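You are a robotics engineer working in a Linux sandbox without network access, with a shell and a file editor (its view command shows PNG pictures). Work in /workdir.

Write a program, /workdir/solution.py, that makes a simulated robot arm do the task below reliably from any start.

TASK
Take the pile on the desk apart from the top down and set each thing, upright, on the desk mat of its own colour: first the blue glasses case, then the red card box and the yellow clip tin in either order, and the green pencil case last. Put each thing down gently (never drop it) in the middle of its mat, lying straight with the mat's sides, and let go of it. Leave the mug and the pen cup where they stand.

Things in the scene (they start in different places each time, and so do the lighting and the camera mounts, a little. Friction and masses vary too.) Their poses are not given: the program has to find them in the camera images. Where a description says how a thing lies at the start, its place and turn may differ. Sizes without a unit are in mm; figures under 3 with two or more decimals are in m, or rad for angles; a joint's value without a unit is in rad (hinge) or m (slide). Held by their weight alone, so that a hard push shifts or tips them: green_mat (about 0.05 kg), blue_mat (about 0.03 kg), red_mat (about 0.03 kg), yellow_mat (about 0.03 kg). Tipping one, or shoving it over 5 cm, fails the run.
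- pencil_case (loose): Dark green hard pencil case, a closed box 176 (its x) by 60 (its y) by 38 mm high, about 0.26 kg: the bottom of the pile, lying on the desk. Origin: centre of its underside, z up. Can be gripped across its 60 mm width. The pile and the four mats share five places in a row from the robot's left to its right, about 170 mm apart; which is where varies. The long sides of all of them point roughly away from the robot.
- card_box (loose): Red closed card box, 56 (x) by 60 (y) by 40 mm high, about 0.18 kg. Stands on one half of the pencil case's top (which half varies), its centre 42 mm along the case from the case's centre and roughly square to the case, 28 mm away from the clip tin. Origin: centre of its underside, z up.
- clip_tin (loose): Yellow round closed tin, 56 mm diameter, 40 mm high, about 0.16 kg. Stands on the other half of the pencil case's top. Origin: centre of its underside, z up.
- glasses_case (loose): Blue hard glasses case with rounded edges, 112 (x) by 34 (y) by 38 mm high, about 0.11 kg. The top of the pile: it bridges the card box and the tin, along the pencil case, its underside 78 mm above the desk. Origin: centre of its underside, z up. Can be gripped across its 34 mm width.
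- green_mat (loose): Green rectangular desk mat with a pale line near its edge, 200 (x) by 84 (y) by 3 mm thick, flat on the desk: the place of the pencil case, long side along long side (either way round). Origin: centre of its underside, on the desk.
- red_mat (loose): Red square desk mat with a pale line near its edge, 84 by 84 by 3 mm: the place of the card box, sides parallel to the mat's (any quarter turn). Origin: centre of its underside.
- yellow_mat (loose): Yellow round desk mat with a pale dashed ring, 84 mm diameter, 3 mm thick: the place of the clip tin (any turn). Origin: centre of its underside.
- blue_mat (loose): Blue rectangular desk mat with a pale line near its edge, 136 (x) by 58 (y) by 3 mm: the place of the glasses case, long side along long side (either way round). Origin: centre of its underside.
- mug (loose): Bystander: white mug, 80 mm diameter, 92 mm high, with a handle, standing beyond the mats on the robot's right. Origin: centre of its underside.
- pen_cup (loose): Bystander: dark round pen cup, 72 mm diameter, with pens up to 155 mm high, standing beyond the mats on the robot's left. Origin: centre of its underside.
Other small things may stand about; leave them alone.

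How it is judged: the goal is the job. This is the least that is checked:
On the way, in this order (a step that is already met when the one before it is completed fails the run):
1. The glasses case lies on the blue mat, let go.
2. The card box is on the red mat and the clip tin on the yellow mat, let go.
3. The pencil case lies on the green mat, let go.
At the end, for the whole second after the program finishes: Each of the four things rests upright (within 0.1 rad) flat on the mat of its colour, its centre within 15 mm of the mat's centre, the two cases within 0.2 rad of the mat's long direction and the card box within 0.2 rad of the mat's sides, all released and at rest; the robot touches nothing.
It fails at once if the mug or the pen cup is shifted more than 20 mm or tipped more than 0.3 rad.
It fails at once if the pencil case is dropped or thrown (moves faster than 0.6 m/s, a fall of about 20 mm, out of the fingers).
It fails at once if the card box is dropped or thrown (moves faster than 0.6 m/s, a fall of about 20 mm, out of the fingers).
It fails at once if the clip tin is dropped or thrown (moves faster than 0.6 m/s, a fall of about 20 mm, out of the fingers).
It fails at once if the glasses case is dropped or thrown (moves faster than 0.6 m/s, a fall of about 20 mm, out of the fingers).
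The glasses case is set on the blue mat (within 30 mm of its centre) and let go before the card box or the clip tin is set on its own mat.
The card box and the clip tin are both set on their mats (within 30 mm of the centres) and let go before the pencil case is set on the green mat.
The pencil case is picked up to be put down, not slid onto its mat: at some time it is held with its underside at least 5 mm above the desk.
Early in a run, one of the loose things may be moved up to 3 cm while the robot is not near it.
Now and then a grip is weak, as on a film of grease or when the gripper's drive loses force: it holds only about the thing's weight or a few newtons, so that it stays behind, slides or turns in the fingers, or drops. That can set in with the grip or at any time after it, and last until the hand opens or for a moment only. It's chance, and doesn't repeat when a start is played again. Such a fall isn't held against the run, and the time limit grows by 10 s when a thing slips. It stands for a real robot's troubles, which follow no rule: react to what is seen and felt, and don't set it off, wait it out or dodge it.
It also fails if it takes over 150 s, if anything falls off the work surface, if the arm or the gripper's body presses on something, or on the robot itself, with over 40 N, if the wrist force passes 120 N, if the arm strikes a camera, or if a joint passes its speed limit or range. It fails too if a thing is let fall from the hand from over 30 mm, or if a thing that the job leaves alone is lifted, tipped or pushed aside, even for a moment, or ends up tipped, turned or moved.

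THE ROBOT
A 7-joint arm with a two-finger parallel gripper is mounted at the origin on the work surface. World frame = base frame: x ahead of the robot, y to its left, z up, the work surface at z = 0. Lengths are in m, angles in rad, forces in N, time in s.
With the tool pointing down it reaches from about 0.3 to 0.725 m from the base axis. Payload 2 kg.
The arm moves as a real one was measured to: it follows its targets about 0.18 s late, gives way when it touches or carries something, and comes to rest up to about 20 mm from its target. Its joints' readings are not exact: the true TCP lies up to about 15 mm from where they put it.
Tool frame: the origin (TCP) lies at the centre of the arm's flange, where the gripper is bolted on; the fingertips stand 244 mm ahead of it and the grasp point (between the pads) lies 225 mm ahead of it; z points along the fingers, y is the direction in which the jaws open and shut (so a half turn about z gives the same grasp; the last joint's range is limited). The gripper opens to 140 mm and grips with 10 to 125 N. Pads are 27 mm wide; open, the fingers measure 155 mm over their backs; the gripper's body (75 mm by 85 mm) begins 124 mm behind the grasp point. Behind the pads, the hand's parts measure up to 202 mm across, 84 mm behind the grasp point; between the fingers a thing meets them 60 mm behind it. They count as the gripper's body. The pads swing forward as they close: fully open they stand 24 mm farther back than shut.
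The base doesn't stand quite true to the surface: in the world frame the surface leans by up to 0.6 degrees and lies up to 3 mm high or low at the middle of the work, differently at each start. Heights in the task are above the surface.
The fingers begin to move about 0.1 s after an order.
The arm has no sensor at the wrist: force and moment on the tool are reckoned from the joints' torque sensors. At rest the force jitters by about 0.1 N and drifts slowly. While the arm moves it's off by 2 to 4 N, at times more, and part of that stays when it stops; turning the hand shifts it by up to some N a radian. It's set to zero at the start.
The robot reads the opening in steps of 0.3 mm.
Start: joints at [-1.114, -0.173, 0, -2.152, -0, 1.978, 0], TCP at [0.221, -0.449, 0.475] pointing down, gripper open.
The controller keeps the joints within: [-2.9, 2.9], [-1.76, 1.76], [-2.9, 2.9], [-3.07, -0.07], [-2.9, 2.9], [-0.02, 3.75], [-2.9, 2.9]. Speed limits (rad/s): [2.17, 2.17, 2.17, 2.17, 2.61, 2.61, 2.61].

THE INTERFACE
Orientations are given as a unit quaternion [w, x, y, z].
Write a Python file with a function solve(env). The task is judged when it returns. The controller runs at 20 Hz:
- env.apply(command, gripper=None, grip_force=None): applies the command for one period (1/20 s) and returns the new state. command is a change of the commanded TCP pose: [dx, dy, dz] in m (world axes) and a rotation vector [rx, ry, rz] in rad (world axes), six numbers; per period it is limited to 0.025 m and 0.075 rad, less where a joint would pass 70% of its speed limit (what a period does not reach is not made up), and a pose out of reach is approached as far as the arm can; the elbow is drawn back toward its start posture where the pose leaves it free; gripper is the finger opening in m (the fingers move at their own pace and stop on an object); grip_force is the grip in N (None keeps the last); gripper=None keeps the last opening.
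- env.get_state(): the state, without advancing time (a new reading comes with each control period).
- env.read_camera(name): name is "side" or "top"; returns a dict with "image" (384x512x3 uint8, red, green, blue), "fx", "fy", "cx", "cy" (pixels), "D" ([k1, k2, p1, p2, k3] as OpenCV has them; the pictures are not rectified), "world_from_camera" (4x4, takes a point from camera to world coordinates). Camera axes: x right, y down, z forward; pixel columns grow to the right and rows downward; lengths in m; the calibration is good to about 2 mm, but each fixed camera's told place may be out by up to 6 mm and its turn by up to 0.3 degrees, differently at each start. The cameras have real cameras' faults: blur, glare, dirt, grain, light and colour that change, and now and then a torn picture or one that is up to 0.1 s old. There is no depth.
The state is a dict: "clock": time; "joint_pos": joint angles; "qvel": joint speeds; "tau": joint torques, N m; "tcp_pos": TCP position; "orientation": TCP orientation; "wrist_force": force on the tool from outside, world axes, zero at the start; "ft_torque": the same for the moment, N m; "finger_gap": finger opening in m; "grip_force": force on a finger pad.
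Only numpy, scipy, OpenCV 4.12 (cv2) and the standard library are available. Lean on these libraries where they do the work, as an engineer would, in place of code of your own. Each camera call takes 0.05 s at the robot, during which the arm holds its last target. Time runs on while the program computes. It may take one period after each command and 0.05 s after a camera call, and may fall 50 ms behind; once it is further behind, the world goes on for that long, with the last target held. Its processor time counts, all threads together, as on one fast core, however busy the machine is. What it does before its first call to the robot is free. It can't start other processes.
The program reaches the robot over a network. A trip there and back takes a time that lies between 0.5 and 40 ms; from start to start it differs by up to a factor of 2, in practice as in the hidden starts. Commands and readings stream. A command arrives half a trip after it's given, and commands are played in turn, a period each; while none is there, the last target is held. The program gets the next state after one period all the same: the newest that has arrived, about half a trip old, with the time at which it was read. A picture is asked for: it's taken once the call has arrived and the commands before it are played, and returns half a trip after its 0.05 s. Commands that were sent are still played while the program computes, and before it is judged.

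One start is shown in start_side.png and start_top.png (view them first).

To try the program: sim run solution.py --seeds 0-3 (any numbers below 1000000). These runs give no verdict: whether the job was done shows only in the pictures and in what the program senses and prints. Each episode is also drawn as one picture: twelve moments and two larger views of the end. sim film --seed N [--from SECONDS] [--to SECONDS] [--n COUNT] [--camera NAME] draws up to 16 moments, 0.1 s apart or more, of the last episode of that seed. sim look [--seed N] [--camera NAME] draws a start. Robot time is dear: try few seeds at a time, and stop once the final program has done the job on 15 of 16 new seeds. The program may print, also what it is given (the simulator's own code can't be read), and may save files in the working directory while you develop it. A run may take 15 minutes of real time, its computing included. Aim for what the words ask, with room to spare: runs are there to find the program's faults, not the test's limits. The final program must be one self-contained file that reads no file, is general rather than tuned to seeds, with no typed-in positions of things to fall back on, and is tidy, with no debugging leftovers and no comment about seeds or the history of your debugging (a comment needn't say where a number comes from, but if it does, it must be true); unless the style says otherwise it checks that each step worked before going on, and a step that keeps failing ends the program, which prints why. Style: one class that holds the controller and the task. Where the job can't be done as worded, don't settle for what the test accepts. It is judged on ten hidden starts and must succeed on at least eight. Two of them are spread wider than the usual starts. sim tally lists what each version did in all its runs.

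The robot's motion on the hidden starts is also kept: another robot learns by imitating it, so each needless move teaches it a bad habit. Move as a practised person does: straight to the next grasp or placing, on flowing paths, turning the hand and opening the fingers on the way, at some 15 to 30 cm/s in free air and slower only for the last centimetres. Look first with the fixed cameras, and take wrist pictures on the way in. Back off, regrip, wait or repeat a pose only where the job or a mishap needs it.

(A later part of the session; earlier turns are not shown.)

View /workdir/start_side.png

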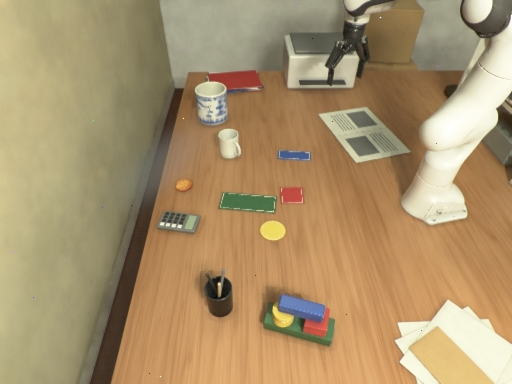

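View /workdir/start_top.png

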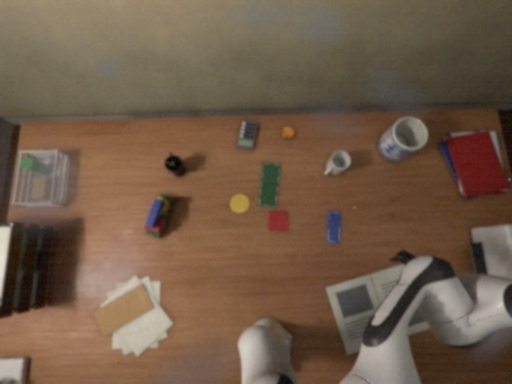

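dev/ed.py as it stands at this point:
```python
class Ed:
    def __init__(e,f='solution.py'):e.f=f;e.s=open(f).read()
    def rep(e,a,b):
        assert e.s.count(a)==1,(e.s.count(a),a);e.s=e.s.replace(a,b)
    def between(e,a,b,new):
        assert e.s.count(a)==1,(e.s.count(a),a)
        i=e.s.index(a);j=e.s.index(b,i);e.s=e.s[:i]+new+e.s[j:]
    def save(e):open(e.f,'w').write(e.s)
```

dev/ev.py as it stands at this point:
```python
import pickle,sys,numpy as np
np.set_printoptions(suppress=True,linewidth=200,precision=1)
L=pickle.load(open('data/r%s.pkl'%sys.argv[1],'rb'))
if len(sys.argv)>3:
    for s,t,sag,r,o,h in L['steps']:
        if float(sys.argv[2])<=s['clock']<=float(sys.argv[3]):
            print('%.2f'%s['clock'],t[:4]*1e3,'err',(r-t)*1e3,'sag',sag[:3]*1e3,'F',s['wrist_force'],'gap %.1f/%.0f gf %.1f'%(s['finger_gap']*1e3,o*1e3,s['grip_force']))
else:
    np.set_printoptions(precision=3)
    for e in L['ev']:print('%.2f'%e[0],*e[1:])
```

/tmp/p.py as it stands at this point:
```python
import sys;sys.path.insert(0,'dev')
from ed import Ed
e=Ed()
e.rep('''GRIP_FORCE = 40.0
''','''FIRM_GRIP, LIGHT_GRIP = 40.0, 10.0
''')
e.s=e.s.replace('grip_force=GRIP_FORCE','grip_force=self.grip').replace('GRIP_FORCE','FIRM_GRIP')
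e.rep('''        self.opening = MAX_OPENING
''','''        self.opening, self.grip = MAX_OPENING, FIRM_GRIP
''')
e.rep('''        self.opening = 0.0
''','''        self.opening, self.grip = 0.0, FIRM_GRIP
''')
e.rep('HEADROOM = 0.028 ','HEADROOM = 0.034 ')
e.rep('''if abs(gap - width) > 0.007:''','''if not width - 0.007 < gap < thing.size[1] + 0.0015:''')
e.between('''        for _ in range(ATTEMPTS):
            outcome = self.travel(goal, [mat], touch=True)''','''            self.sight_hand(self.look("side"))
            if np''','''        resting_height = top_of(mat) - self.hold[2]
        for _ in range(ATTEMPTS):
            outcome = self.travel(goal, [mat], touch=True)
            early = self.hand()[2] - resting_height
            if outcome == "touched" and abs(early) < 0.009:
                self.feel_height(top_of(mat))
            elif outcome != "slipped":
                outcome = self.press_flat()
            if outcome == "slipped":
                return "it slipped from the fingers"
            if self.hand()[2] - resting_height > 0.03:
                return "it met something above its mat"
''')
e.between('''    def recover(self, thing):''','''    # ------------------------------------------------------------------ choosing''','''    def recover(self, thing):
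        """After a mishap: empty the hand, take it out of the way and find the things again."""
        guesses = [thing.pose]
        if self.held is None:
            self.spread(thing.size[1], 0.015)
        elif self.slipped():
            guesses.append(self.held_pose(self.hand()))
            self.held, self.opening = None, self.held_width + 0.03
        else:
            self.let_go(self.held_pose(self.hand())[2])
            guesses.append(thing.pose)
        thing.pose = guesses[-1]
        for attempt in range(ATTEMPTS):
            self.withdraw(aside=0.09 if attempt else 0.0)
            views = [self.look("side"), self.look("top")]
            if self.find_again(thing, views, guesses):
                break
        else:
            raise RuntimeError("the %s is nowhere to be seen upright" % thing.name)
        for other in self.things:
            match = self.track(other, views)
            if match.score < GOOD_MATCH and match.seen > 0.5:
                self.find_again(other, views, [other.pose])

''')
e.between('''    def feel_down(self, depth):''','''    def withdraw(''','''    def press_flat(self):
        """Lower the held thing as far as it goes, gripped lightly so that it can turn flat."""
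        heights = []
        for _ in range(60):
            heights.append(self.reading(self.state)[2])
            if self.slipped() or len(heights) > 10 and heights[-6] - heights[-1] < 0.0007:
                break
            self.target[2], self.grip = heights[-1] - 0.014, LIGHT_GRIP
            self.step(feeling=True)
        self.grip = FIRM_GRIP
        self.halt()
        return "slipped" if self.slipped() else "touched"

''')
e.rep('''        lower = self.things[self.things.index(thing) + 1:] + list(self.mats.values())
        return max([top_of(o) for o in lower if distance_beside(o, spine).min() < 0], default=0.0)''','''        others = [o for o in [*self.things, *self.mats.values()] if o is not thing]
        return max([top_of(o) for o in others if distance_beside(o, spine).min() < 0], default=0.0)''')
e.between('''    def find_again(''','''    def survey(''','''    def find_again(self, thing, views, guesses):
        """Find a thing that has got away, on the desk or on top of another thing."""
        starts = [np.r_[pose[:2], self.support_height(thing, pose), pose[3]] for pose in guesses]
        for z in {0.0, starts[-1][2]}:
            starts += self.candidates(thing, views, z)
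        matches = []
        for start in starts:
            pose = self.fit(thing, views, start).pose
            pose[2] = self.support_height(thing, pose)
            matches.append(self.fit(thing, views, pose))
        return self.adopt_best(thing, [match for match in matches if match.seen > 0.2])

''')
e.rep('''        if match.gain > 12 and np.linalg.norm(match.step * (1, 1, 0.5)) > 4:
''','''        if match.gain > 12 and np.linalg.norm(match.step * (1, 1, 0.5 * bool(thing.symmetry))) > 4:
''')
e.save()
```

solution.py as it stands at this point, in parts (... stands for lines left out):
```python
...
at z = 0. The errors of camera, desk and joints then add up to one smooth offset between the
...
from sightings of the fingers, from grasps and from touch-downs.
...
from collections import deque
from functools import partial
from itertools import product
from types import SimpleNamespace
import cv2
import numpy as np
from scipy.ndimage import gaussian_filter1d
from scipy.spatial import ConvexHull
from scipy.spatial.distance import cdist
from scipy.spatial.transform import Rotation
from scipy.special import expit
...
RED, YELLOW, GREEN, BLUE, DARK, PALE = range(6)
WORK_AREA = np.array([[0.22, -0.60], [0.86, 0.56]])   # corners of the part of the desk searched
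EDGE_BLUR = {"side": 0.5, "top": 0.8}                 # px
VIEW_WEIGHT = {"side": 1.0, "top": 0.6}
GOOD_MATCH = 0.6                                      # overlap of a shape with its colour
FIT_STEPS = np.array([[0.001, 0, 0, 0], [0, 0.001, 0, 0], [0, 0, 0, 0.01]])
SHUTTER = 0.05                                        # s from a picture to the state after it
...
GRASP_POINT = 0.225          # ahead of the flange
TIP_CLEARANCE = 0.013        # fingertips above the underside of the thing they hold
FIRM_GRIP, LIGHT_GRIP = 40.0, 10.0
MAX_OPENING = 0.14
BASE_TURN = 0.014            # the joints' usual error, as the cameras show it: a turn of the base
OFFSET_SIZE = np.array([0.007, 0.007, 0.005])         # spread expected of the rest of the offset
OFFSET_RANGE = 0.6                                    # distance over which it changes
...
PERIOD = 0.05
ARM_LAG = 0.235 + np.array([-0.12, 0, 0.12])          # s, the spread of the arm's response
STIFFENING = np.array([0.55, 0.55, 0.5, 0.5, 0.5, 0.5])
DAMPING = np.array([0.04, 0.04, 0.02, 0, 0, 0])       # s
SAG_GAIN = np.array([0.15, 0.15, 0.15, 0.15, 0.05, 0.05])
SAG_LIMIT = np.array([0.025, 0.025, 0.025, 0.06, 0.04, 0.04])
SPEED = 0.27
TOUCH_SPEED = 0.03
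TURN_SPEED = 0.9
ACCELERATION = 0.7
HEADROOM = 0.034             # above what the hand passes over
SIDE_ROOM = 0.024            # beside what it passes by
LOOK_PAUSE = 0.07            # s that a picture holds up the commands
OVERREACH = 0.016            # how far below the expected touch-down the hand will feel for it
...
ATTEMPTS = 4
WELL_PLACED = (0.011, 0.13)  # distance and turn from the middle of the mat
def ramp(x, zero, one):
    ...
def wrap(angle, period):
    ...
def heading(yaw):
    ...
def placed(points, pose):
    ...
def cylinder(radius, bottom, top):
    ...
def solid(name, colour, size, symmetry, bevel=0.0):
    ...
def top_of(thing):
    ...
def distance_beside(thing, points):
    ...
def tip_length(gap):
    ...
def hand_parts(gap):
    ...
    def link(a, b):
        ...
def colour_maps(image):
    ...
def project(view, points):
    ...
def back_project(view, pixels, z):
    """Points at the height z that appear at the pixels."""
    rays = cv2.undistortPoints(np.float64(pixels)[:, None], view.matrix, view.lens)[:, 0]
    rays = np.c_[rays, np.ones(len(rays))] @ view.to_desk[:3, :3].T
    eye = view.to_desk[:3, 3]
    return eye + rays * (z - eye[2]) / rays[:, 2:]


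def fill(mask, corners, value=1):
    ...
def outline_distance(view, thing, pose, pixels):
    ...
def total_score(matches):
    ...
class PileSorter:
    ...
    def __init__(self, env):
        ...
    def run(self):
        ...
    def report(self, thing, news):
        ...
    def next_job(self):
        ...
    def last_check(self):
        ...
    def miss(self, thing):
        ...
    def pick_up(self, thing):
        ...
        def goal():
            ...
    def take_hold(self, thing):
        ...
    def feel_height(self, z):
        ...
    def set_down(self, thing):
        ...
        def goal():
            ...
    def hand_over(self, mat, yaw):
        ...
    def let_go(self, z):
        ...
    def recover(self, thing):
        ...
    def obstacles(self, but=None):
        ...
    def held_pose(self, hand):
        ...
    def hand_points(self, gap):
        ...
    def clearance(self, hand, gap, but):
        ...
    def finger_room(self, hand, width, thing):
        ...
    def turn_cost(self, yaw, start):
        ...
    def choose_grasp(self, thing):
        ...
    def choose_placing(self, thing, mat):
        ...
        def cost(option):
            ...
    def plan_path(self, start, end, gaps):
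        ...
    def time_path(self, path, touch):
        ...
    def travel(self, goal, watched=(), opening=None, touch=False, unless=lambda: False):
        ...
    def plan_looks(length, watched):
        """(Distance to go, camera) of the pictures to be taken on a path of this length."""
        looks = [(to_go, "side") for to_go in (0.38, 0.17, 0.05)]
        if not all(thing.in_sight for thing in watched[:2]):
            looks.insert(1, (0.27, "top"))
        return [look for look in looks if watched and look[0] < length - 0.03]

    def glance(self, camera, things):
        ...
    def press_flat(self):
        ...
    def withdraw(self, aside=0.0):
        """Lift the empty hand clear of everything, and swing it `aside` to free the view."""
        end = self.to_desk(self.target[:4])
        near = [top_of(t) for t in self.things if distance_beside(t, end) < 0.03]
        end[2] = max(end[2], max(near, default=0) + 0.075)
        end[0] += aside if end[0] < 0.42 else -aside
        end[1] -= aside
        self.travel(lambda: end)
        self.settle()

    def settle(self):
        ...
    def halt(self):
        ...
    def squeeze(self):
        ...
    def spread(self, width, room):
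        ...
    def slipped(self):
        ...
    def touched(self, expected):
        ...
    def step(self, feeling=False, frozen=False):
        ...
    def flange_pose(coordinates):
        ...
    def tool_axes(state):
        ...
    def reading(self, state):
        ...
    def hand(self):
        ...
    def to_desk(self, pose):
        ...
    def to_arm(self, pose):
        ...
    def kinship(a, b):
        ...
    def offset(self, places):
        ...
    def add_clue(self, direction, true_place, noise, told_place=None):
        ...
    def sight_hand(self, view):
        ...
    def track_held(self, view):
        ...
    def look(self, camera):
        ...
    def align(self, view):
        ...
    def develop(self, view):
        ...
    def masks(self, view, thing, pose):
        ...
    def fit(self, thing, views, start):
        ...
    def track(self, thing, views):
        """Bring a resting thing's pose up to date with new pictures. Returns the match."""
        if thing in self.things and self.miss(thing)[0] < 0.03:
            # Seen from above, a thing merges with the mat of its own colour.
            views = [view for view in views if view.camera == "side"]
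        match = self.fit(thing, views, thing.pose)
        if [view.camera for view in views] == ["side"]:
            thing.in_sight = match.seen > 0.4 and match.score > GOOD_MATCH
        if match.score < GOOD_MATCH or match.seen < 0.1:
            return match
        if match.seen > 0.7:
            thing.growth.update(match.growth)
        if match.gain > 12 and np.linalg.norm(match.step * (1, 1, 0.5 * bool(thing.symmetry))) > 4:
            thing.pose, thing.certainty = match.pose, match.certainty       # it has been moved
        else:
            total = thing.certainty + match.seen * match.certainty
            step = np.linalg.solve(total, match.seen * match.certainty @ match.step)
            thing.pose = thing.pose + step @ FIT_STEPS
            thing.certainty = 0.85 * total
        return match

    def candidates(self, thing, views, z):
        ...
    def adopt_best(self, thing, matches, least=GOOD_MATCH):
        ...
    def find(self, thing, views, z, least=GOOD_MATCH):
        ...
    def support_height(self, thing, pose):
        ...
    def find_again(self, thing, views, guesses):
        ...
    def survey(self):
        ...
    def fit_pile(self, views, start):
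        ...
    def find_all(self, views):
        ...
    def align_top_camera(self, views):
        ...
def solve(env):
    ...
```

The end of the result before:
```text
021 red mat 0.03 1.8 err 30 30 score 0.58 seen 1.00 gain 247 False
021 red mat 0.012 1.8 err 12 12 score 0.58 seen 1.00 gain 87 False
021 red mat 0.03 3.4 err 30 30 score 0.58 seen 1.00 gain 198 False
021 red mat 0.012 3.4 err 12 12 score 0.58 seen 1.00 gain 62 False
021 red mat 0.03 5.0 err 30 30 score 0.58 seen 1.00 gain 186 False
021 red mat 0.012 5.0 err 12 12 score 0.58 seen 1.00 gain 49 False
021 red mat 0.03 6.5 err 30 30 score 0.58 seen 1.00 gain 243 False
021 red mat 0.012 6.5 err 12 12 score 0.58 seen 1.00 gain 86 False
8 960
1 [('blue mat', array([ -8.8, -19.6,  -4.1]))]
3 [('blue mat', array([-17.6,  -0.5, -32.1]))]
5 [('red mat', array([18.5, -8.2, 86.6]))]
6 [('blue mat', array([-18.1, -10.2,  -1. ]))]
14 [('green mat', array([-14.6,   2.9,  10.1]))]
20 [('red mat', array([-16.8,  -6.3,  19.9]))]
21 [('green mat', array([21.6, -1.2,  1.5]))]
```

```bash
cd /workdir && cat > /tmp/p.py <<'EOF'
import sys;sys.path.insert(0,'dev')
from ed import Ed
e=Ed()
e.rep('''        if match.score < GOOD_MATCH or match.seen < 0.1:
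            return match
''','''        # Glare spoils the overlap, which matters less the more of the outline is in view.
        if match.score < GOOD_MATCH - 0.15 * ramp(match.seen, 0.5, 1) or match.seen < 0.1:
            return match
''')
e.rep('''            looks.insert(1, (0.27, "top"))
        return [look for look in looks if watched and look[0] < length - 0.03]''','''            looks.append((min(0.27, length - 0.04), "top"))
        return sorted((look for look in looks if watched and 0 < look[0] < length - 0.03),
                      reverse=True)''')
e.save()
EOF
python3 /tmp/p.py
cat > dev/inject.py <<'EOF'

class Wrap:
    def __init__(s,env):s.e=env;s.c=None;s.done={};s.t=None
    def get_state(s):return s.e.get_state()
    def read_camera(s,n):return s.e.read_camera(n)
    def apply(s,cmd,gripper,grip_force):
        c=s.c
        if c.held is not None:
            n=c.held.name;mode=PLAN.get(n);d=s.done.setdefault(n,dict(p=c.hand().copy(),t=None,over=False,try_=c.held.tries))
            if c.held.tries==d['try_']:
                mv=c.hand()-d['p']
                if mode=='behind':
                    if mv[2]<.024 and not d['over']:gripper=c.held_width+.004
                    else:d['over']=True
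                if isinstance(mode,float) and (np.linalg.norm(mv[:2])>mode):
                    d['t']=d['t'] or c.state['clock']
                    if c.state['clock']<d['t']+.17:gripper=c.held_width+.005
                if mode=='pitch':grip_force=10
        return s.e.apply(cmd,gripper=gripper,grip_force=grip_force)
_Dev=Dev
class Dev(_Dev):
    def __init__(s,env):
        w=Wrap(env);w.c=s;super().__init__(w)
    def choose_grasp(s,t):
        r=list(super().choose_grasp(t))
        if PLAN.get(t.name)=='pitch' and t.tries==1:r[1]=-.07
        return r
EOF
cat > dev/goi.sh <<'EOF'
cd /workdir; (cat solution.py dev/hook.py dev/inject.py; echo "PLAN=$2") > dev/run_inject.py
sim run dev/run_inject.py --seeds $1 | tee /tmp/out.txt
awk '/^seed [0-9]+:/{s=$2} /TAG/{sub(":","",s);print s,$2}' /tmp/out.txt | while read s t; do mv data/run_$t.pkl data/r$s.pkl; done
EOF
bash dev/goi.sh 11 "{'glasses case':'behind','clip tin':.10,'pencil case':'pitch'}"; python3 dev/ev.py 11 | grep -v "clue hand\|track"
```

```text
seed 11: ran (35.94 s, 1.07 s of it while the program computed)
  peaks (forces smoothed over 0.04 s; joint_speed as a share of its limit): {'wrist_N': 7.68, 'joint_speed': 0.45}
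  printed:
    5.7 s, glasses case: it slipped from the fingers
    24.5 s, clip tin: it slipped from the fingers
    27.4 s, clip tin: the fingers closed to 41 mm, not 56 mm
    30.3 s, clip tin: the fingers closed to 39 mm, not 56 mm
    33.1 s, clip tin: the fingers closed to 39 mm, not 56 mm
    Stopped: the clip tin could not be put on its mat
    TAG 3270364
seed 11 drawn, picture: /workdir/pics/film_39_11.png
1 run
0.16 travel [ 0.5    0.239  0.109 -0.819]
4.37 end arrived [ 3.1 -0.   9.2  1.7]
4.91 inhand 5 [ 2.8 -1.1 -3.1] score 0.84 seen 0.54 [  3.    0.  -29.4   0. ] [1.7 2.4]
4.91 clue FEEL [0. 0. 1.] innov 1.5 sd 2.5 [2.5 1.3 3. ]
4.91 HOLD glasses case [  3.    0.  -29.4   0. ] gap 32.4 f 39.8 score 0.84 seen 0.54
4.91 travel [ 0.572 -0.266  0.016  0.002]
5.71 end slipped [ -54.4  442.8  129.5 -797.6]
5.71 travel [ 0.515  0.135  0.23  -0.737]
6.56 end arrived [  2.4  -3.8  -6.9 -13.5]
6.74 travel [ 0.505  0.232  0.109 -0.897]
8.13 end arrived [-1.2  1.2 13.6  6.6]
8.72 inhand 9 [ 1.6 -2.2 -2.1] score 0.83 seen 0.52 [  2.2   0.  -31.1   0. ] [1.7 2.5]
8.72 clue FEEL [0. 0. 1.] innov -0.2 sd 2.6 [2.5 1.5 2.9]
8.72 HOLD glasses case [  2.2   0.  -31.1   0. ] gap 32.4 f 39.6 score 0.83 seen 0.52
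8.72 travel [ 0.573 -0.266  0.018  0.003]
10.17 inhand 10 [ 0.3  4.9 -2. ] score 0.83 seen 0.62 [  2.    0.  -33.7   0. ] [1.4 1.7]
10.97 inhand 11 [0.4 1.7 0.7] score 0.84 seen 0.56 [  2.1   0.  -34.3   0. ] [1.2 1.4]
11.46 inhand 12 [ 1.2 -0.1 -1.7] score 0.82 seen 0.38 [  2.3   0.  -34.3   0. ] [1.3 1.5]
12.26 end touched [-0.7 -1.6 15.2 -6.1]
12.26 clue FEEL [0. 0. 1.] innov 0.8 sd 1.6 [9.5 4.  2. ]
12.55 LETGO glasses case [-0.5 -0.8  3.  -5.9]
12.55 travel [ 0.471  0.27   0.066 -0.79 ]
15.98 end arrived [ 1.6 -2.   8.6  4. ]
16.52 inhand 17 [ 1.3 -3.3 -0.1] score 0.80 seen 0.32 [  0.6   0.  -28.1   0. ] [2. 2.]
16.52 clue FEEL [0. 0. 1.] innov 0.4 sd 2.1 [2.  0.9 3.2]
16.52 HOLD card box [  0.6   0.  -28.1   0. ] gap 58.6 f 41.5 score 0.80 seen 0.32
16.52 travel [ 0.447 -0.093  0.015 -1.42 ]
17.52 inhand 18 [ 2.6  2.  -0.6] score 0.76 seen 0.44 [  1.5   0.  -28.9   0. ] [1.4 1.9]
18.36 inhand 20 [1.7 0.1 2.8] score 0.79 seen 0.27 [  1.5   0.  -28.9   0. ] [1.4 1.9]
18.85 inhand 21 [ 1.1  0.2 -5. ] score 0.85 seen 0.15 [  1.5   0.  -28.9   0. ] [1.4 1.9]
19.65 end touched [-0.  -0.8 15.7 -3.4]
19.65 clue FEEL [0. 0. 1.] innov 0.3 sd 2.0 [6.8 1.3 2.7]
19.95 LETGO card box [    0.1    -1.3     3.  -1573.9]
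19.95 travel [ 0.536  0.216  0.067 -0.873]
22.48 end arrived [ 2.3 -0.3  9.8  9. ]
23.02 inhand 26 [3.8 1.2 2.8] score 0.89 seen 0.32 [  0.9   0.  -29.5   0. ] [2.3 2. ]
23.02 clue FEEL [0. 0. 1.] innov 0.9 sd 2.1 [3.  2.1 3.4]
23.02 HOLD clip tin [  0.9   0.  -29.5   0. ] gap 54.1 f 41.1 score 0.89 seen 0.32
23.02 travel [ 0.566 -0.085  0.016 -0.867]
24.22 inhand 27 [ 4.8  1.4 10.7] score 0.88 seen 0.32 [  1.8   0.  -29.8   0. ] [2.1 2. ]
24.47 end slipped [ -7.   74.9  70.3 -11.2]
24.47 travel [ 0.562 -0.05   0.172 -0.868]
25.32 end arrived [ 2.1 -1.2 -6.1 -2.2]
25.50 travel [ 0.548 -0.044  0.032 -0.722]
26.80 end arrived [-0.7 -0.8 15.4 -9.7]
27.65 travel [ 0.548 -0.044  0.118 -0.722]
28.55 end arrived [ 2.1  1.3 -4.1 -3. ]
28.73 travel [ 0.536 -0.043  0.029 -0.52 ]
29.88 end arrived [-1.2  0.3 10.9  1.7]
30.57 travel [ 0.535 -0.042  0.115 -0.52 ]
31.48 end arrived [ 1.9  0.8 -4.1  1.4]
31.66 travel [ 0.534 -0.046  0.029 -0.495]
32.67 end arrived [-2.5 -0.5  5.6 -2.3]
33.37 travel [ 0.535 -0.047  0.115 -0.495]
34.27 end arrived [ 2.3  0.7 -3.3  0.2]
```

```bash
cd /workdir && sim film --seed 11 --from 23.6 --to 26.6 --n 16 --camera side; python3 dev/ev.py 11 4.9 6.0;  python3 dev/ev.py 11 23.0 24.8
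```

```text
picture: /workdir/pics/part_1_11.png
4.96 [ 498.3  236.6  108.6 -821.4] err [ 3.  -0.8 -5.  -3.7 -4.3  6.3] sag [-3.  -2.7 -0.6] F [ 0.1 -0.1  2.3] gap 32.4/0 gf 40.2
5.01 [ 498.3  236.5  111.  -821.4] err [ 3.2 -0.9 -7.1 -3.6 -5.1  5.3] sag [-2.6 -2.8 -1.1] F [-0.3 -0.2  1.4] gap 32.4/0 gf 40.1
5.06 [ 498.4  236.3  115.4 -821.4] err [  3.1  -0.5 -11.3  -2.9  -5.7   4.6] sag [-2.2 -2.9 -1.6] F [ 0.7 -0.8  0.1] gap 33.5/0 gf 19.4
5.11 [ 498.5  235.7  121.5 -821.3] err [  2.7   0.7 -17.5  -1.5  -6.3   4.3] sag [-1.9 -3.  -2. ] F [-0.4 -1.   0.3] gap 36.3/0 gf 0.0
5.16 [ 498.7  233.8  128.5 -821.1] err [  2.3   3.4 -24.1   0.   -6.9   3.3] sag [-1.7 -3.  -2.4] F [ 0.7 -0.7 -0. ] gap 36.3/0 gf 0.0
5.21 [ 499.2  230.4  133.4 -820.5] err [  1.8   7.9 -27.8  -0.4  -6.3   1.4] sag [-1.6 -3.  -2.8] F [-0.2 -1.7 -1.3] gap 36.3/0 gf 0.1
5.26 [ 499.9  224.8  136.4 -819.2] err [  1.6  14.3 -28.4  -3.7  -4.5  -1.8] sag [-1.4 -2.8 -3.3] F [0.9 0.5 0.1] gap 36.3/0 gf 0.1
5.31 [ 500.9  217.   137.9 -817. ] err [  0.9  21.9 -26.1 -10.5  -3.5  -4.6] sag [-1.3 -2.6 -3.8] F [-1.2  1.6 -0.6] gap 36.3/0 gf 0.0
5.36 [ 502.1  207.3  138.3 -813.1] err [ -0.1  29.9 -21.5 -18.7  -3.6  -6.6] sag [-1.2 -2.4 -4.2] F [ 0.6 -0.1 -0. ] gap 36.3/0 gf 0.0
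5.41 [ 503.5  196.   138.4 -806.6] err [ -1.1  37.7 -15.6 -27.2  -4.5  -8.2] sag [-1.1 -2.2 -4.5] F [-0.3  0.3  0.7] gap 36.3/0 gf 0.2
5.46 [ 505.1  183.2  138.5 -797.1] err [ -1.7  45.1  -9.3 -36.2  -5.6  -9.6] sag [-1.1 -2.  -4.7] F [-0.5 -0.2 -0.6] gap 36.3/0 gf 0.1
5.51 [ 506.7  170.3  138.4 -785. ] err [ -1.5  50.6  -3.4 -45.   -7.  -10.9] sag [-1.  -1.9 -4.7] F [0.1 1.6 0.3] gap 36.3/0 gf 0.0
5.56 [ 508.3  157.6  138.2 -770.9] err [ -0.7  54.1   1.6 -53.5  -8.1 -12.2] sag [-1.  -1.8 -4.8] F [-0.5  0.1  0.4] gap 36.3/0 gf 0.0
5.61 [ 509.9  145.1  137.3 -754.8] err [  0.5  55.8   5.5 -61.5  -8.6 -13.4] sag [-0.9 -1.6 -4.7] F [-0.2  0.6  2.7] gap 35.4/0 gf 0.0
5.66 [ 511.4  132.9  135.6 -737.1] err [  1.5  55.6   8.2 -69.1  -8.9 -13.6] sag [-0.9 -1.5 -4.7] F [ 0.5 -0.3  1.7] gap 24.3/0 gf 0.0
5.71 [ 511.4  132.9  143.8 -737.1] err [  3.   41.9  -0.8 -57.5  -9.8 -10.4] sag [-0.9 -1.5 -4.7] F [0.1 0.2 0.7] gap 12.0/0 gf 0.0
5.76 [ 511.4  132.9  145.1 -737.1] err [  3.4  27.5  -4.3 -44.6 -11.1  -4.5] sag [-0.7 -1.3 -4.5] F [ 1.5 -1.4  0.9] gap 1.1/62 gf 0.0
5.81 [ 511.4  132.9  147.4 -737.1] err [  3.1  13.4  -9.2 -32.  -12.2   2.4] sag [-0.4 -1.2 -4.5] F [ 1.6 -2.9 -0.6] gap 0.0/62 gf 0.0
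5.86 [ 511.4  132.9  151.9 -737.1] err [  3.2   1.9 -15.4 -25.1 -12.    7.4] sag [-0.1 -1.3 -4.6] F [ 0.8 -3.8  0.3] gap 0.8/62 gf 0.0
5.91 [ 511.5  132.8  158.  -737.1] err [  3.9  -5.5 -21.9 -21.8 -11.    8.8] sag [ 0.2 -1.7 -4.9] F [ 1.4 -2.7  0.3] gap 12.0/62 gf 0.0
5.96 [ 511.5  132.8  166.  -737.1] err [  5.   -8.2 -28.5 -20.6  -9.6   6.7] sag [ 0.4 -2.3 -5.3] F [ 1.9 -3.2 -0.3] gap 24.6/62 gf 0.0
23.07 [ 532.8  212.5   65.2 -872.9] err [ 2.1  0.5 -2.2  4.9  3.4  3.2] sag [-4.1 -0.6 -3.5] F [-0.5 -1.3  1.4] gap 54.1/0 gf 41.4
23.12 [ 532.8  212.4   67.5 -872.9] err [ 2.2  0.4 -4.5  4.8  3.1  3. ] sag [-3.8 -0.6 -3.6] F [ 1.  -1.4  0.9] gap 54.1/0 gf 41.3
23.18 [ 532.9  212.3   71.9 -872.9] err [ 2.2  0.5 -8.9  5.   2.9  2.9] sag [-3.5 -0.5 -3.8] F [ 1.  -2.   1.4] gap 54.1/0 gf 41.3
23.23 [ 532.9  212.    78.1 -872.9] err [  2.1   0.9 -15.    5.1   2.8   2.7] sag [-3.3 -0.5 -4. ] F [ 0.6 -1.9  0.5] gap 54.1/0 gf 41.4
23.27 [ 533.   210.7   85.6 -872.9] err [  2.    2.3 -22.4   5.4   2.6   2.4] sag [-3.1 -0.5 -4.2] F [ 0.4 -1.8 -1.9] gap 54.1/0 gf 41.2
23.32 [ 533.3  207.9   91.5 -872.9] err [  1.9   5.3 -27.8   5.8   2.5   1.6] sag [-3.  -0.4 -4.5] F [ 0.2 -0.7 -2.7] gap 54.1/0 gf 41.2
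23.38 [ 533.7  203.3   95.1 -872.9] err [  2.1  10.1 -30.2   6.1   2.8  -0.7] sag [-2.9 -0.4 -4.9] F [-0.2  1.2 -3.8] gap 54.1/0 gf 41.2
23.43 [ 534.3  196.2   97.2 -872.8] err [  2.3  17.  -29.4   5.8   3.   -3.9] sag [-2.8 -0.3 -5.4] F [ 1.3 -0.3 -2. ] gap 54.1/0 gf 41.2
23.48 [ 535.   187.2   98.  -872.8] err [  2.   25.  -25.8   4.4   2.2  -6.2] sag [-2.7 -0.1 -5.8] F [ 0.4  0.7 -2.8] gap 54.1/0 gf 41.2
23.52 [ 536.   176.3   98.2 -872.7] err [  1.4  33.4 -20.2   1.2   0.5  -7.9] sag [-2.6  0.  -6.2] F [-1.2  0.9 -2.9] gap 54.1/0 gf 41.1
23.57 [ 537.1  163.7   98.2 -872.5] err [  0.9  42.  -13.7  -4.6  -2.1  -9.6] sag [-2.5  0.2 -6.5] F [ 0.1  1.6 -1.9] gap 54.1/0 gf 41.1
23.62 [ 538.3  150.2   98.2 -872.3] err [  0.9  49.7  -7.2 -11.4  -5.1 -11.3] sag [-2.4  0.3 -6.6] F [ 0.2  1.7 -0.6] gap 54.1/0 gf 41.1
23.68 [ 539.4  136.7   98.3 -872.1] err [  1.5  55.4  -1.6 -15.1  -8.  -13.5] sag [-2.4  0.4 -6.7] F [1.3 1.7 0.8] gap 54.1/0 gf 41.1
23.73 [ 540.6  123.2   98.3 -871.8] err [  2.5  58.7   2.4 -16.1 -10.4 -15.9] sag [-2.3  0.6 -6.7] F [-0.3  1.6 -0.2] gap 54.1/0 gf 41.1
23.77 [ 541.8  109.8   98.2 -871.5] err [  3.4  59.5   4.5 -15.5 -12.5 -17.5] sag [-2.2  0.7 -6.6] F [ 0.6  0.8 -0.5] gap 54.1/0 gf 41.1
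23.82 [ 542.9   96.3   97.6 -871.1] err [  3.5  58.1   5.2 -14.4 -14.2 -15.5] sag [-2.2  0.8 -6.6] F [ 0.7  1.9 -0. ] gap 54.1/0 gf 41.1
23.88 [ 544.1   82.9   96.  -870.8] err [  2.5  55.2   5.2 -13.7 -15.6 -10.3] sag [-2.1  0.9 -6.5] F [ 0.8 -1.1 -1.2] gap 54.1/0 gf 41.1
23.93 [ 545.2   69.7   93.6 -870.4] err [  1.   51.7   5.2 -13.8 -16.5  -3.3] sag [-2.   0.9 -6.5] F [-0.4 -0.2 -1.3] gap 54.1/0 gf 41.1
23.98 [ 546.3   56.5   90.9 -870. ] err [ -0.8  48.7   5.2 -14.5 -17.    3.7] sag [-2.   1.  -6.5] F [ 0.3 -1.  -0.7] gap 54.1/0 gf 41.1
24.02 [ 547.5   43.3   88.1 -869.7] err [ -2.2  46.8   5.5 -15.6 -16.9   8.7] sag [-1.9  1.  -6.5] F [ 0.1 -0.3 -1.4] gap 54.1/0 gf 41.1
24.07 [ 549.4   20.9   83.5 -869.1] err [ -3.8  55.6   8.2 -16.8 -16.3  10.8] sag [-1.9  0.9 -6.5] F [ 1.5 -2.  -2.2] gap 54.1/0 gf 41.1
24.22 [ 551.4   -1.5   78.8 -868.5] err [ -1.6  44.3  10.  -14.5 -13.2   3.4] sag [-1.9  1.  -6.5] F [ 0.8 -0.8  0.4] gap 59.1/0 gf 0.0
24.27 [ 552.5  -14.6   76.  -868.3] err [ -1.2  46.   12.3 -14.8 -12.3  -0. ] sag [-1.9  1.  -6.5] F [ 1.  -1.5  0.4] gap 59.1/0 gf 0.0
24.32 [ 553.5  -27.6   73.4 -868. ] err [ -1.4  49.   14.6 -15.8 -11.9  -2. ] sag [-1.9  1.  -6.5] F [-0.2 -0.2  2.2] gap 58.3/0 gf 0.0
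24.37 [ 554.5  -40.6   70.7 -867.8] err [ -2.   52.2  16.6 -14.2 -11.6  -3.7] sag [-1.8  1.1 -6.4] F [0.2 1.8 0.1] gap 47.2/0 gf 0.0
24.42 [ 555.5  -52.7   68.2 -867.7] err [ -3.   53.1  17.9 -12.4 -11.1  -4.7] sag [-1.8  1.2 -6.3] F [1.  0.9 1.7] gap 34.6/0 gf 0.0
24.47 [ 555.5  -52.7   86.2 -867.7] err [ -3.2  40.3  -2.  -11.  -10.6  -4.9] sag [-1.8  1.2 -6.3] F [0.1 0.8 1.5] gap 22.3/0 gf 0.0
24.52 [ 555.5  -52.7   87.5 -867.7] err [ -3.3  26.3  -6.  -10.4 -10.1  -4.6] sag [-1.8  1.4 -6.1] F [0.9 0.2 0.4] gap 9.8/84 gf 0.0
24.57 [ 555.5  -52.7   89.8 -867.7] err [ -3.8  11.7 -11.3 -10.4  -9.6  -4. ] sag [-1.9  1.5 -5.9] F [ 1.5 -1.6 -0.1] gap 0.6/84 gf 0.0
24.62 [ 555.5  -52.8   94.2 -867.7] err [ -5.   -1.5 -17.3 -12.7 -10.5  -1.5] sag [-2.   1.3 -5.9] F [-1.5 -4.5 -0.4] gap 0.8/84 gf 0.0
24.67 [ 555.4  -52.8  100.4 -867.7] err [ -4.8 -10.6 -23.  -16.6 -11.4  -2.9] sag [-2.2  0.8 -6. ] F [-1.  -3.3  0.4] gap 12.0/84 gf 0.0
24.72 [ 555.4  -52.8  108.3 -867.7] err [ -2.9 -14.3 -28.8 -20.  -11.9  -6.9] sag [-2.4  0.1 -6.2] F [-0.4 -4.3 -0.9] gap 24.6/84 gf 0.0
24.77 [ 555.3  -52.9  117.6 -867.7] err [ -0.3 -13.4 -34.7 -18.3 -11.8 -10.1] sag [-2.5 -0.4 -6.4] F [-0.4 -3.3 -1.1] gap 36.8/84 gf 0.0
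```

View /workdir/pics/part_1_11.png

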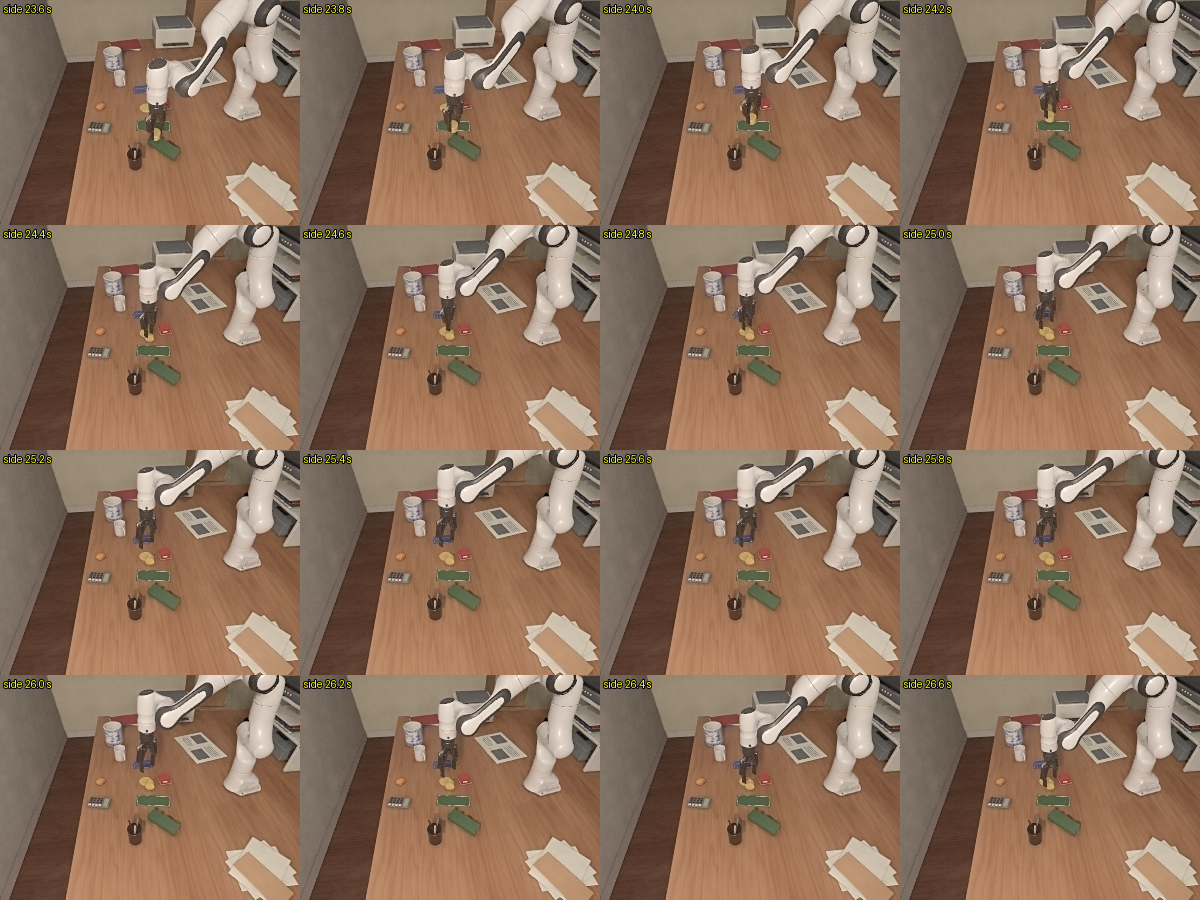

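```bash
cd /workdir && cat > /tmp/p.py <<'EOF'
import sys;sys.path.insert(0,'dev')
from ed import Ed
e=Ed()
e.between('''        guesses = [thing.pose]
''','''        for attempt in range(ATTEMPTS):
            self.withdraw''','''        guesses = [thing.pose]
        if self.held is not None:
            guesses.append(self.held_pose(self.hand()))
        if self.slipped():
            self.held, self.opening = None, self.held_width + 0.03
        elif self.held is not None:
            self.let_go(guesses[-1][2])
        else:
            self.spread(thing.size[1], 0.015)
''')
e.rep('''max(near, default=0) + 0.075)''','''max(near, default=0.04) + 0.075)''')
e.save()
EOF
python3 /tmp/p.py
python3 - <<'EOF'
import pickle,glob,numpy as np
for f in sorted(glob.glob('/workdir/data/r*.pkl')+glob.glob('/workdir/data/old/*')):
    L=pickle.load(open(f,'rb'));o={}
    for s,t,sag,r,op,h in L['steps']:
        if h:o.setdefault(h,[]).append((s['grip_force'],s['finger_gap']*1e3))
    print(f[-14:],[(k[:4],np.round(np.min(v,0)[0]),np.round(np.ptp(v,axis=0)[1],1)) for k,v in o.items()].__repr__().replace('np.float64',''))
EOF
bash dev/goi.sh 4 "{'card box':.07,'pencil case':'pitch'}"; python3 dev/ev.py 4 | grep -v "clue hand\|track"
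```

```text
ata/old/r0.pkl [('glas', (40.0), (0.0)), ('card', (42.0), (0.0)), ('clip', (41.0), (0.0)), ('penc', (43.0), (0.0))]
ata/old/r1.pkl [('glas', (38.0), (0.3)), ('card', (40.0), (0.0))]
ata/old/r2.pkl [('glas', (42.0), (0.0)), ('card', (43.0), (0.0)), ('clip', (41.0), (0.0)), ('penc', (42.0), (0.0))]
ata/old/r3.pkl [('glas', (14.0), (1.1)), ('card', (42.0), (0.0)), ('clip', (41.0), (0.3)), ('penc', (43.0), (0.0))]
ata/old/r4.pkl [('glas', (39.0), (0.0)), ('card', (42.0), (0.0)), ('clip', (41.0), (0.0)), ('penc', (43.0), (0.0))]
ir/data/r1.pkl [('glas', (11.0), (1.4)), ('card', (28.0), (0.6)), ('clip', (41.0), (0.0)), ('penc', (42.0), (0.0))]
r/data/r11.pkl [('glas', (0.0), (24.3)), ('card', (41.0), (0.0)), ('clip', (0.0), (36.8))]
r/data/r14.pkl [('glas', (39.0), (0.0)), ('card', (42.0), (0.0)), ('clip', (41.0), (0.0)), ('penc', (42.0), (0.0))]
r/data/r20.pkl [('glas', (39.0), (0.0)), ('card', (42.0), (0.3)), ('clip', (41.0), (0.0)), ('penc', (42.0), (0.0))]
r/data/r21.pkl [('glas', (39.0), (0.0)), ('card', (42.0), (0.0)), ('clip', (41.0), (0.0)), ('penc', (43.0), (0.0))]
ir/data/r3.pkl [('glas', (39.0), (0.0)), ('card', (42.0), (0.0)), ('clip', (41.0), (0.0)), ('penc', (42.0), (0.0))]
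ir/data/r5.pkl [('glas', (41.0), (0.0)), ('card', (43.0), (0.0)), ('clip', (22.0), (1.1)), ('penc', (44.0), (0.0))]
ir/data/r6.pkl [('glas', (27.0), (0.6)), ('card', (42.0), (0.0)), ('clip', (41.0), (0.0)), ('penc', (43.0), (0.0))]
seed 4: ran (24.0 s, 0.69 s of it while the program computed)
  peaks (forces smoothed over 0.04 s; joint_speed as a share of its limit): {'wrist_N': 12.89, 'joint_speed': 0.4}
  printed:
    12.0 s, card box: it slipped from the fingers
    15.9 s, glasses case: it met something above its mat
    18.8 s, glasses case: the fingers closed to 37 mm, not 34 mm
    21.4 s, glasses case: the fingers closed to 37 mm, not 34 mm
    Stopped: the glasses case could not be put on its mat
    TAG 3330524
seed 4 drawn, picture: /workdir/pics/film_40_4.png
1 run
0.15 travel [ 0.503  0.412  0.109 -0.211]
4.81 end arrived [1.9 2.4 6.7 5. ]
5.29 inhand 5 [-0.1  0.2 -0.4] score 0.86 seen 0.83 [ -3.4   0.  -29.1   0. ] [3. 5.]
5.29 clue FEEL [0. 0. 1.] innov 0.8 sd 5.0 [-4.1  6.2  0. ]
5.29 HOLD glasses case [ -3.4   0.  -29.1   0. ] gap 32.6 f 39.7 score 0.86 seen 0.83
5.29 travel [ 0.557  0.172  0.016 -0.01 ]
6.33 inhand 6 [-0.3  0.4 -1. ] score 0.86 seen 0.51 [ -3.4   0.  -29.1   0. ] [3. 5.]
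6.81 inhand 7 [ 0.9 -2.1 -0.5] score 0.78 seen 0.28 [ -3.4   0.  -29.1   0. ] [3. 5.]
7.66 end touched [-0.8 -1.7 15.2 -2.4]
7.66 clue FEEL [0. 0. 1.] innov 0.8 sd 5.0 [-0.5  6.4 -0.3]
7.94 LETGO glasses case [-1.  -0.6  3.  -1. ]
7.94 travel [ 0.456  0.424  0.066 -0.287]
10.10 end arrived [ 0.7  1.8 10.   5.3]
10.63 inhand 11 [ 0.  -1.2  2.3] score 0.81 seen 0.51 [ -1.5   0.  -29.2   0. ] [1.3 1.9]
10.63 clue FEEL [0. 0. 1.] innov 0.1 sd 2.0 [-3.1  4.2  0.2]
10.63 HOLD card box [ -1.5   0.  -29.2   0. ] gap 58.9 f 41.4 score 0.81 seen 0.51
10.63 travel [ 0.569 -0.035  0.016 -0.012]
11.77 inhand 12 [-0.2 -0.4  4.1] score 0.80 seen 0.64 [ -1.5   0.  -29.1   0. ] [1.  1.7]
12.02 end slipped [ -60.6  273.3  107.8 -165.5]
12.02 travel [ 0.512  0.199  0.123 -0.131]
12.07 end arrived [ -1.1  27.1   0.  -31.7]
12.33 travel [0.563 0.18  0.034 0.141]
13.64 end arrived [-1.  -0.9  8.6  0.9]
14.12 inhand 17 [ 2.  -1.2 -2.9] score 0.82 seen 0.24 [-21.2   0.  -32.4   0. ] [3. 5.]
14.12 clue FEEL [0. 0. 1.] innov 0.7 sd 5.0 [-0.8  7.2 -0.6]
14.12 HOLD glasses case [-21.2   0.  -32.4   0. ] gap 32.6 f 39.7 score 0.82 seen 0.24
14.12 travel [ 0.566  0.187  0.019 -0.006]
15.14 inhand 19 [ 2.2  3.2 -2.2] score 0.84 seen 0.62 [-19.8   0.  -35.6   0. ] [1.4 1.9]
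15.39 end touched [ 2.1 -2.  47.2 11. ]
16.14 LETGO glasses case [ 2.2 -1.6 34.5  2.2]
16.14 travel [ 0.565  0.187  0.147 -0.006]
16.99 end arrived [ 0.   3.1 -4.1 -1.5]
17.16 travel [0.558 0.146 0.031 0.042]
18.38 end arrived [ -0.8  -0.   10.9 -18.3]
19.03 travel [0.558 0.146 0.113 0.041]
19.88 end arrived [ 1.5  2.3 -5.8 -3.8]
20.05 travel [0.568 0.144 0.031 0.028]
21.01 end arrived [-4.4 -1.2  4.2  2. ]
21.56 travel [0.569 0.144 0.113 0.026]
22.41 end arrived [ 4.2  2.1 -4.9  2.8]
```

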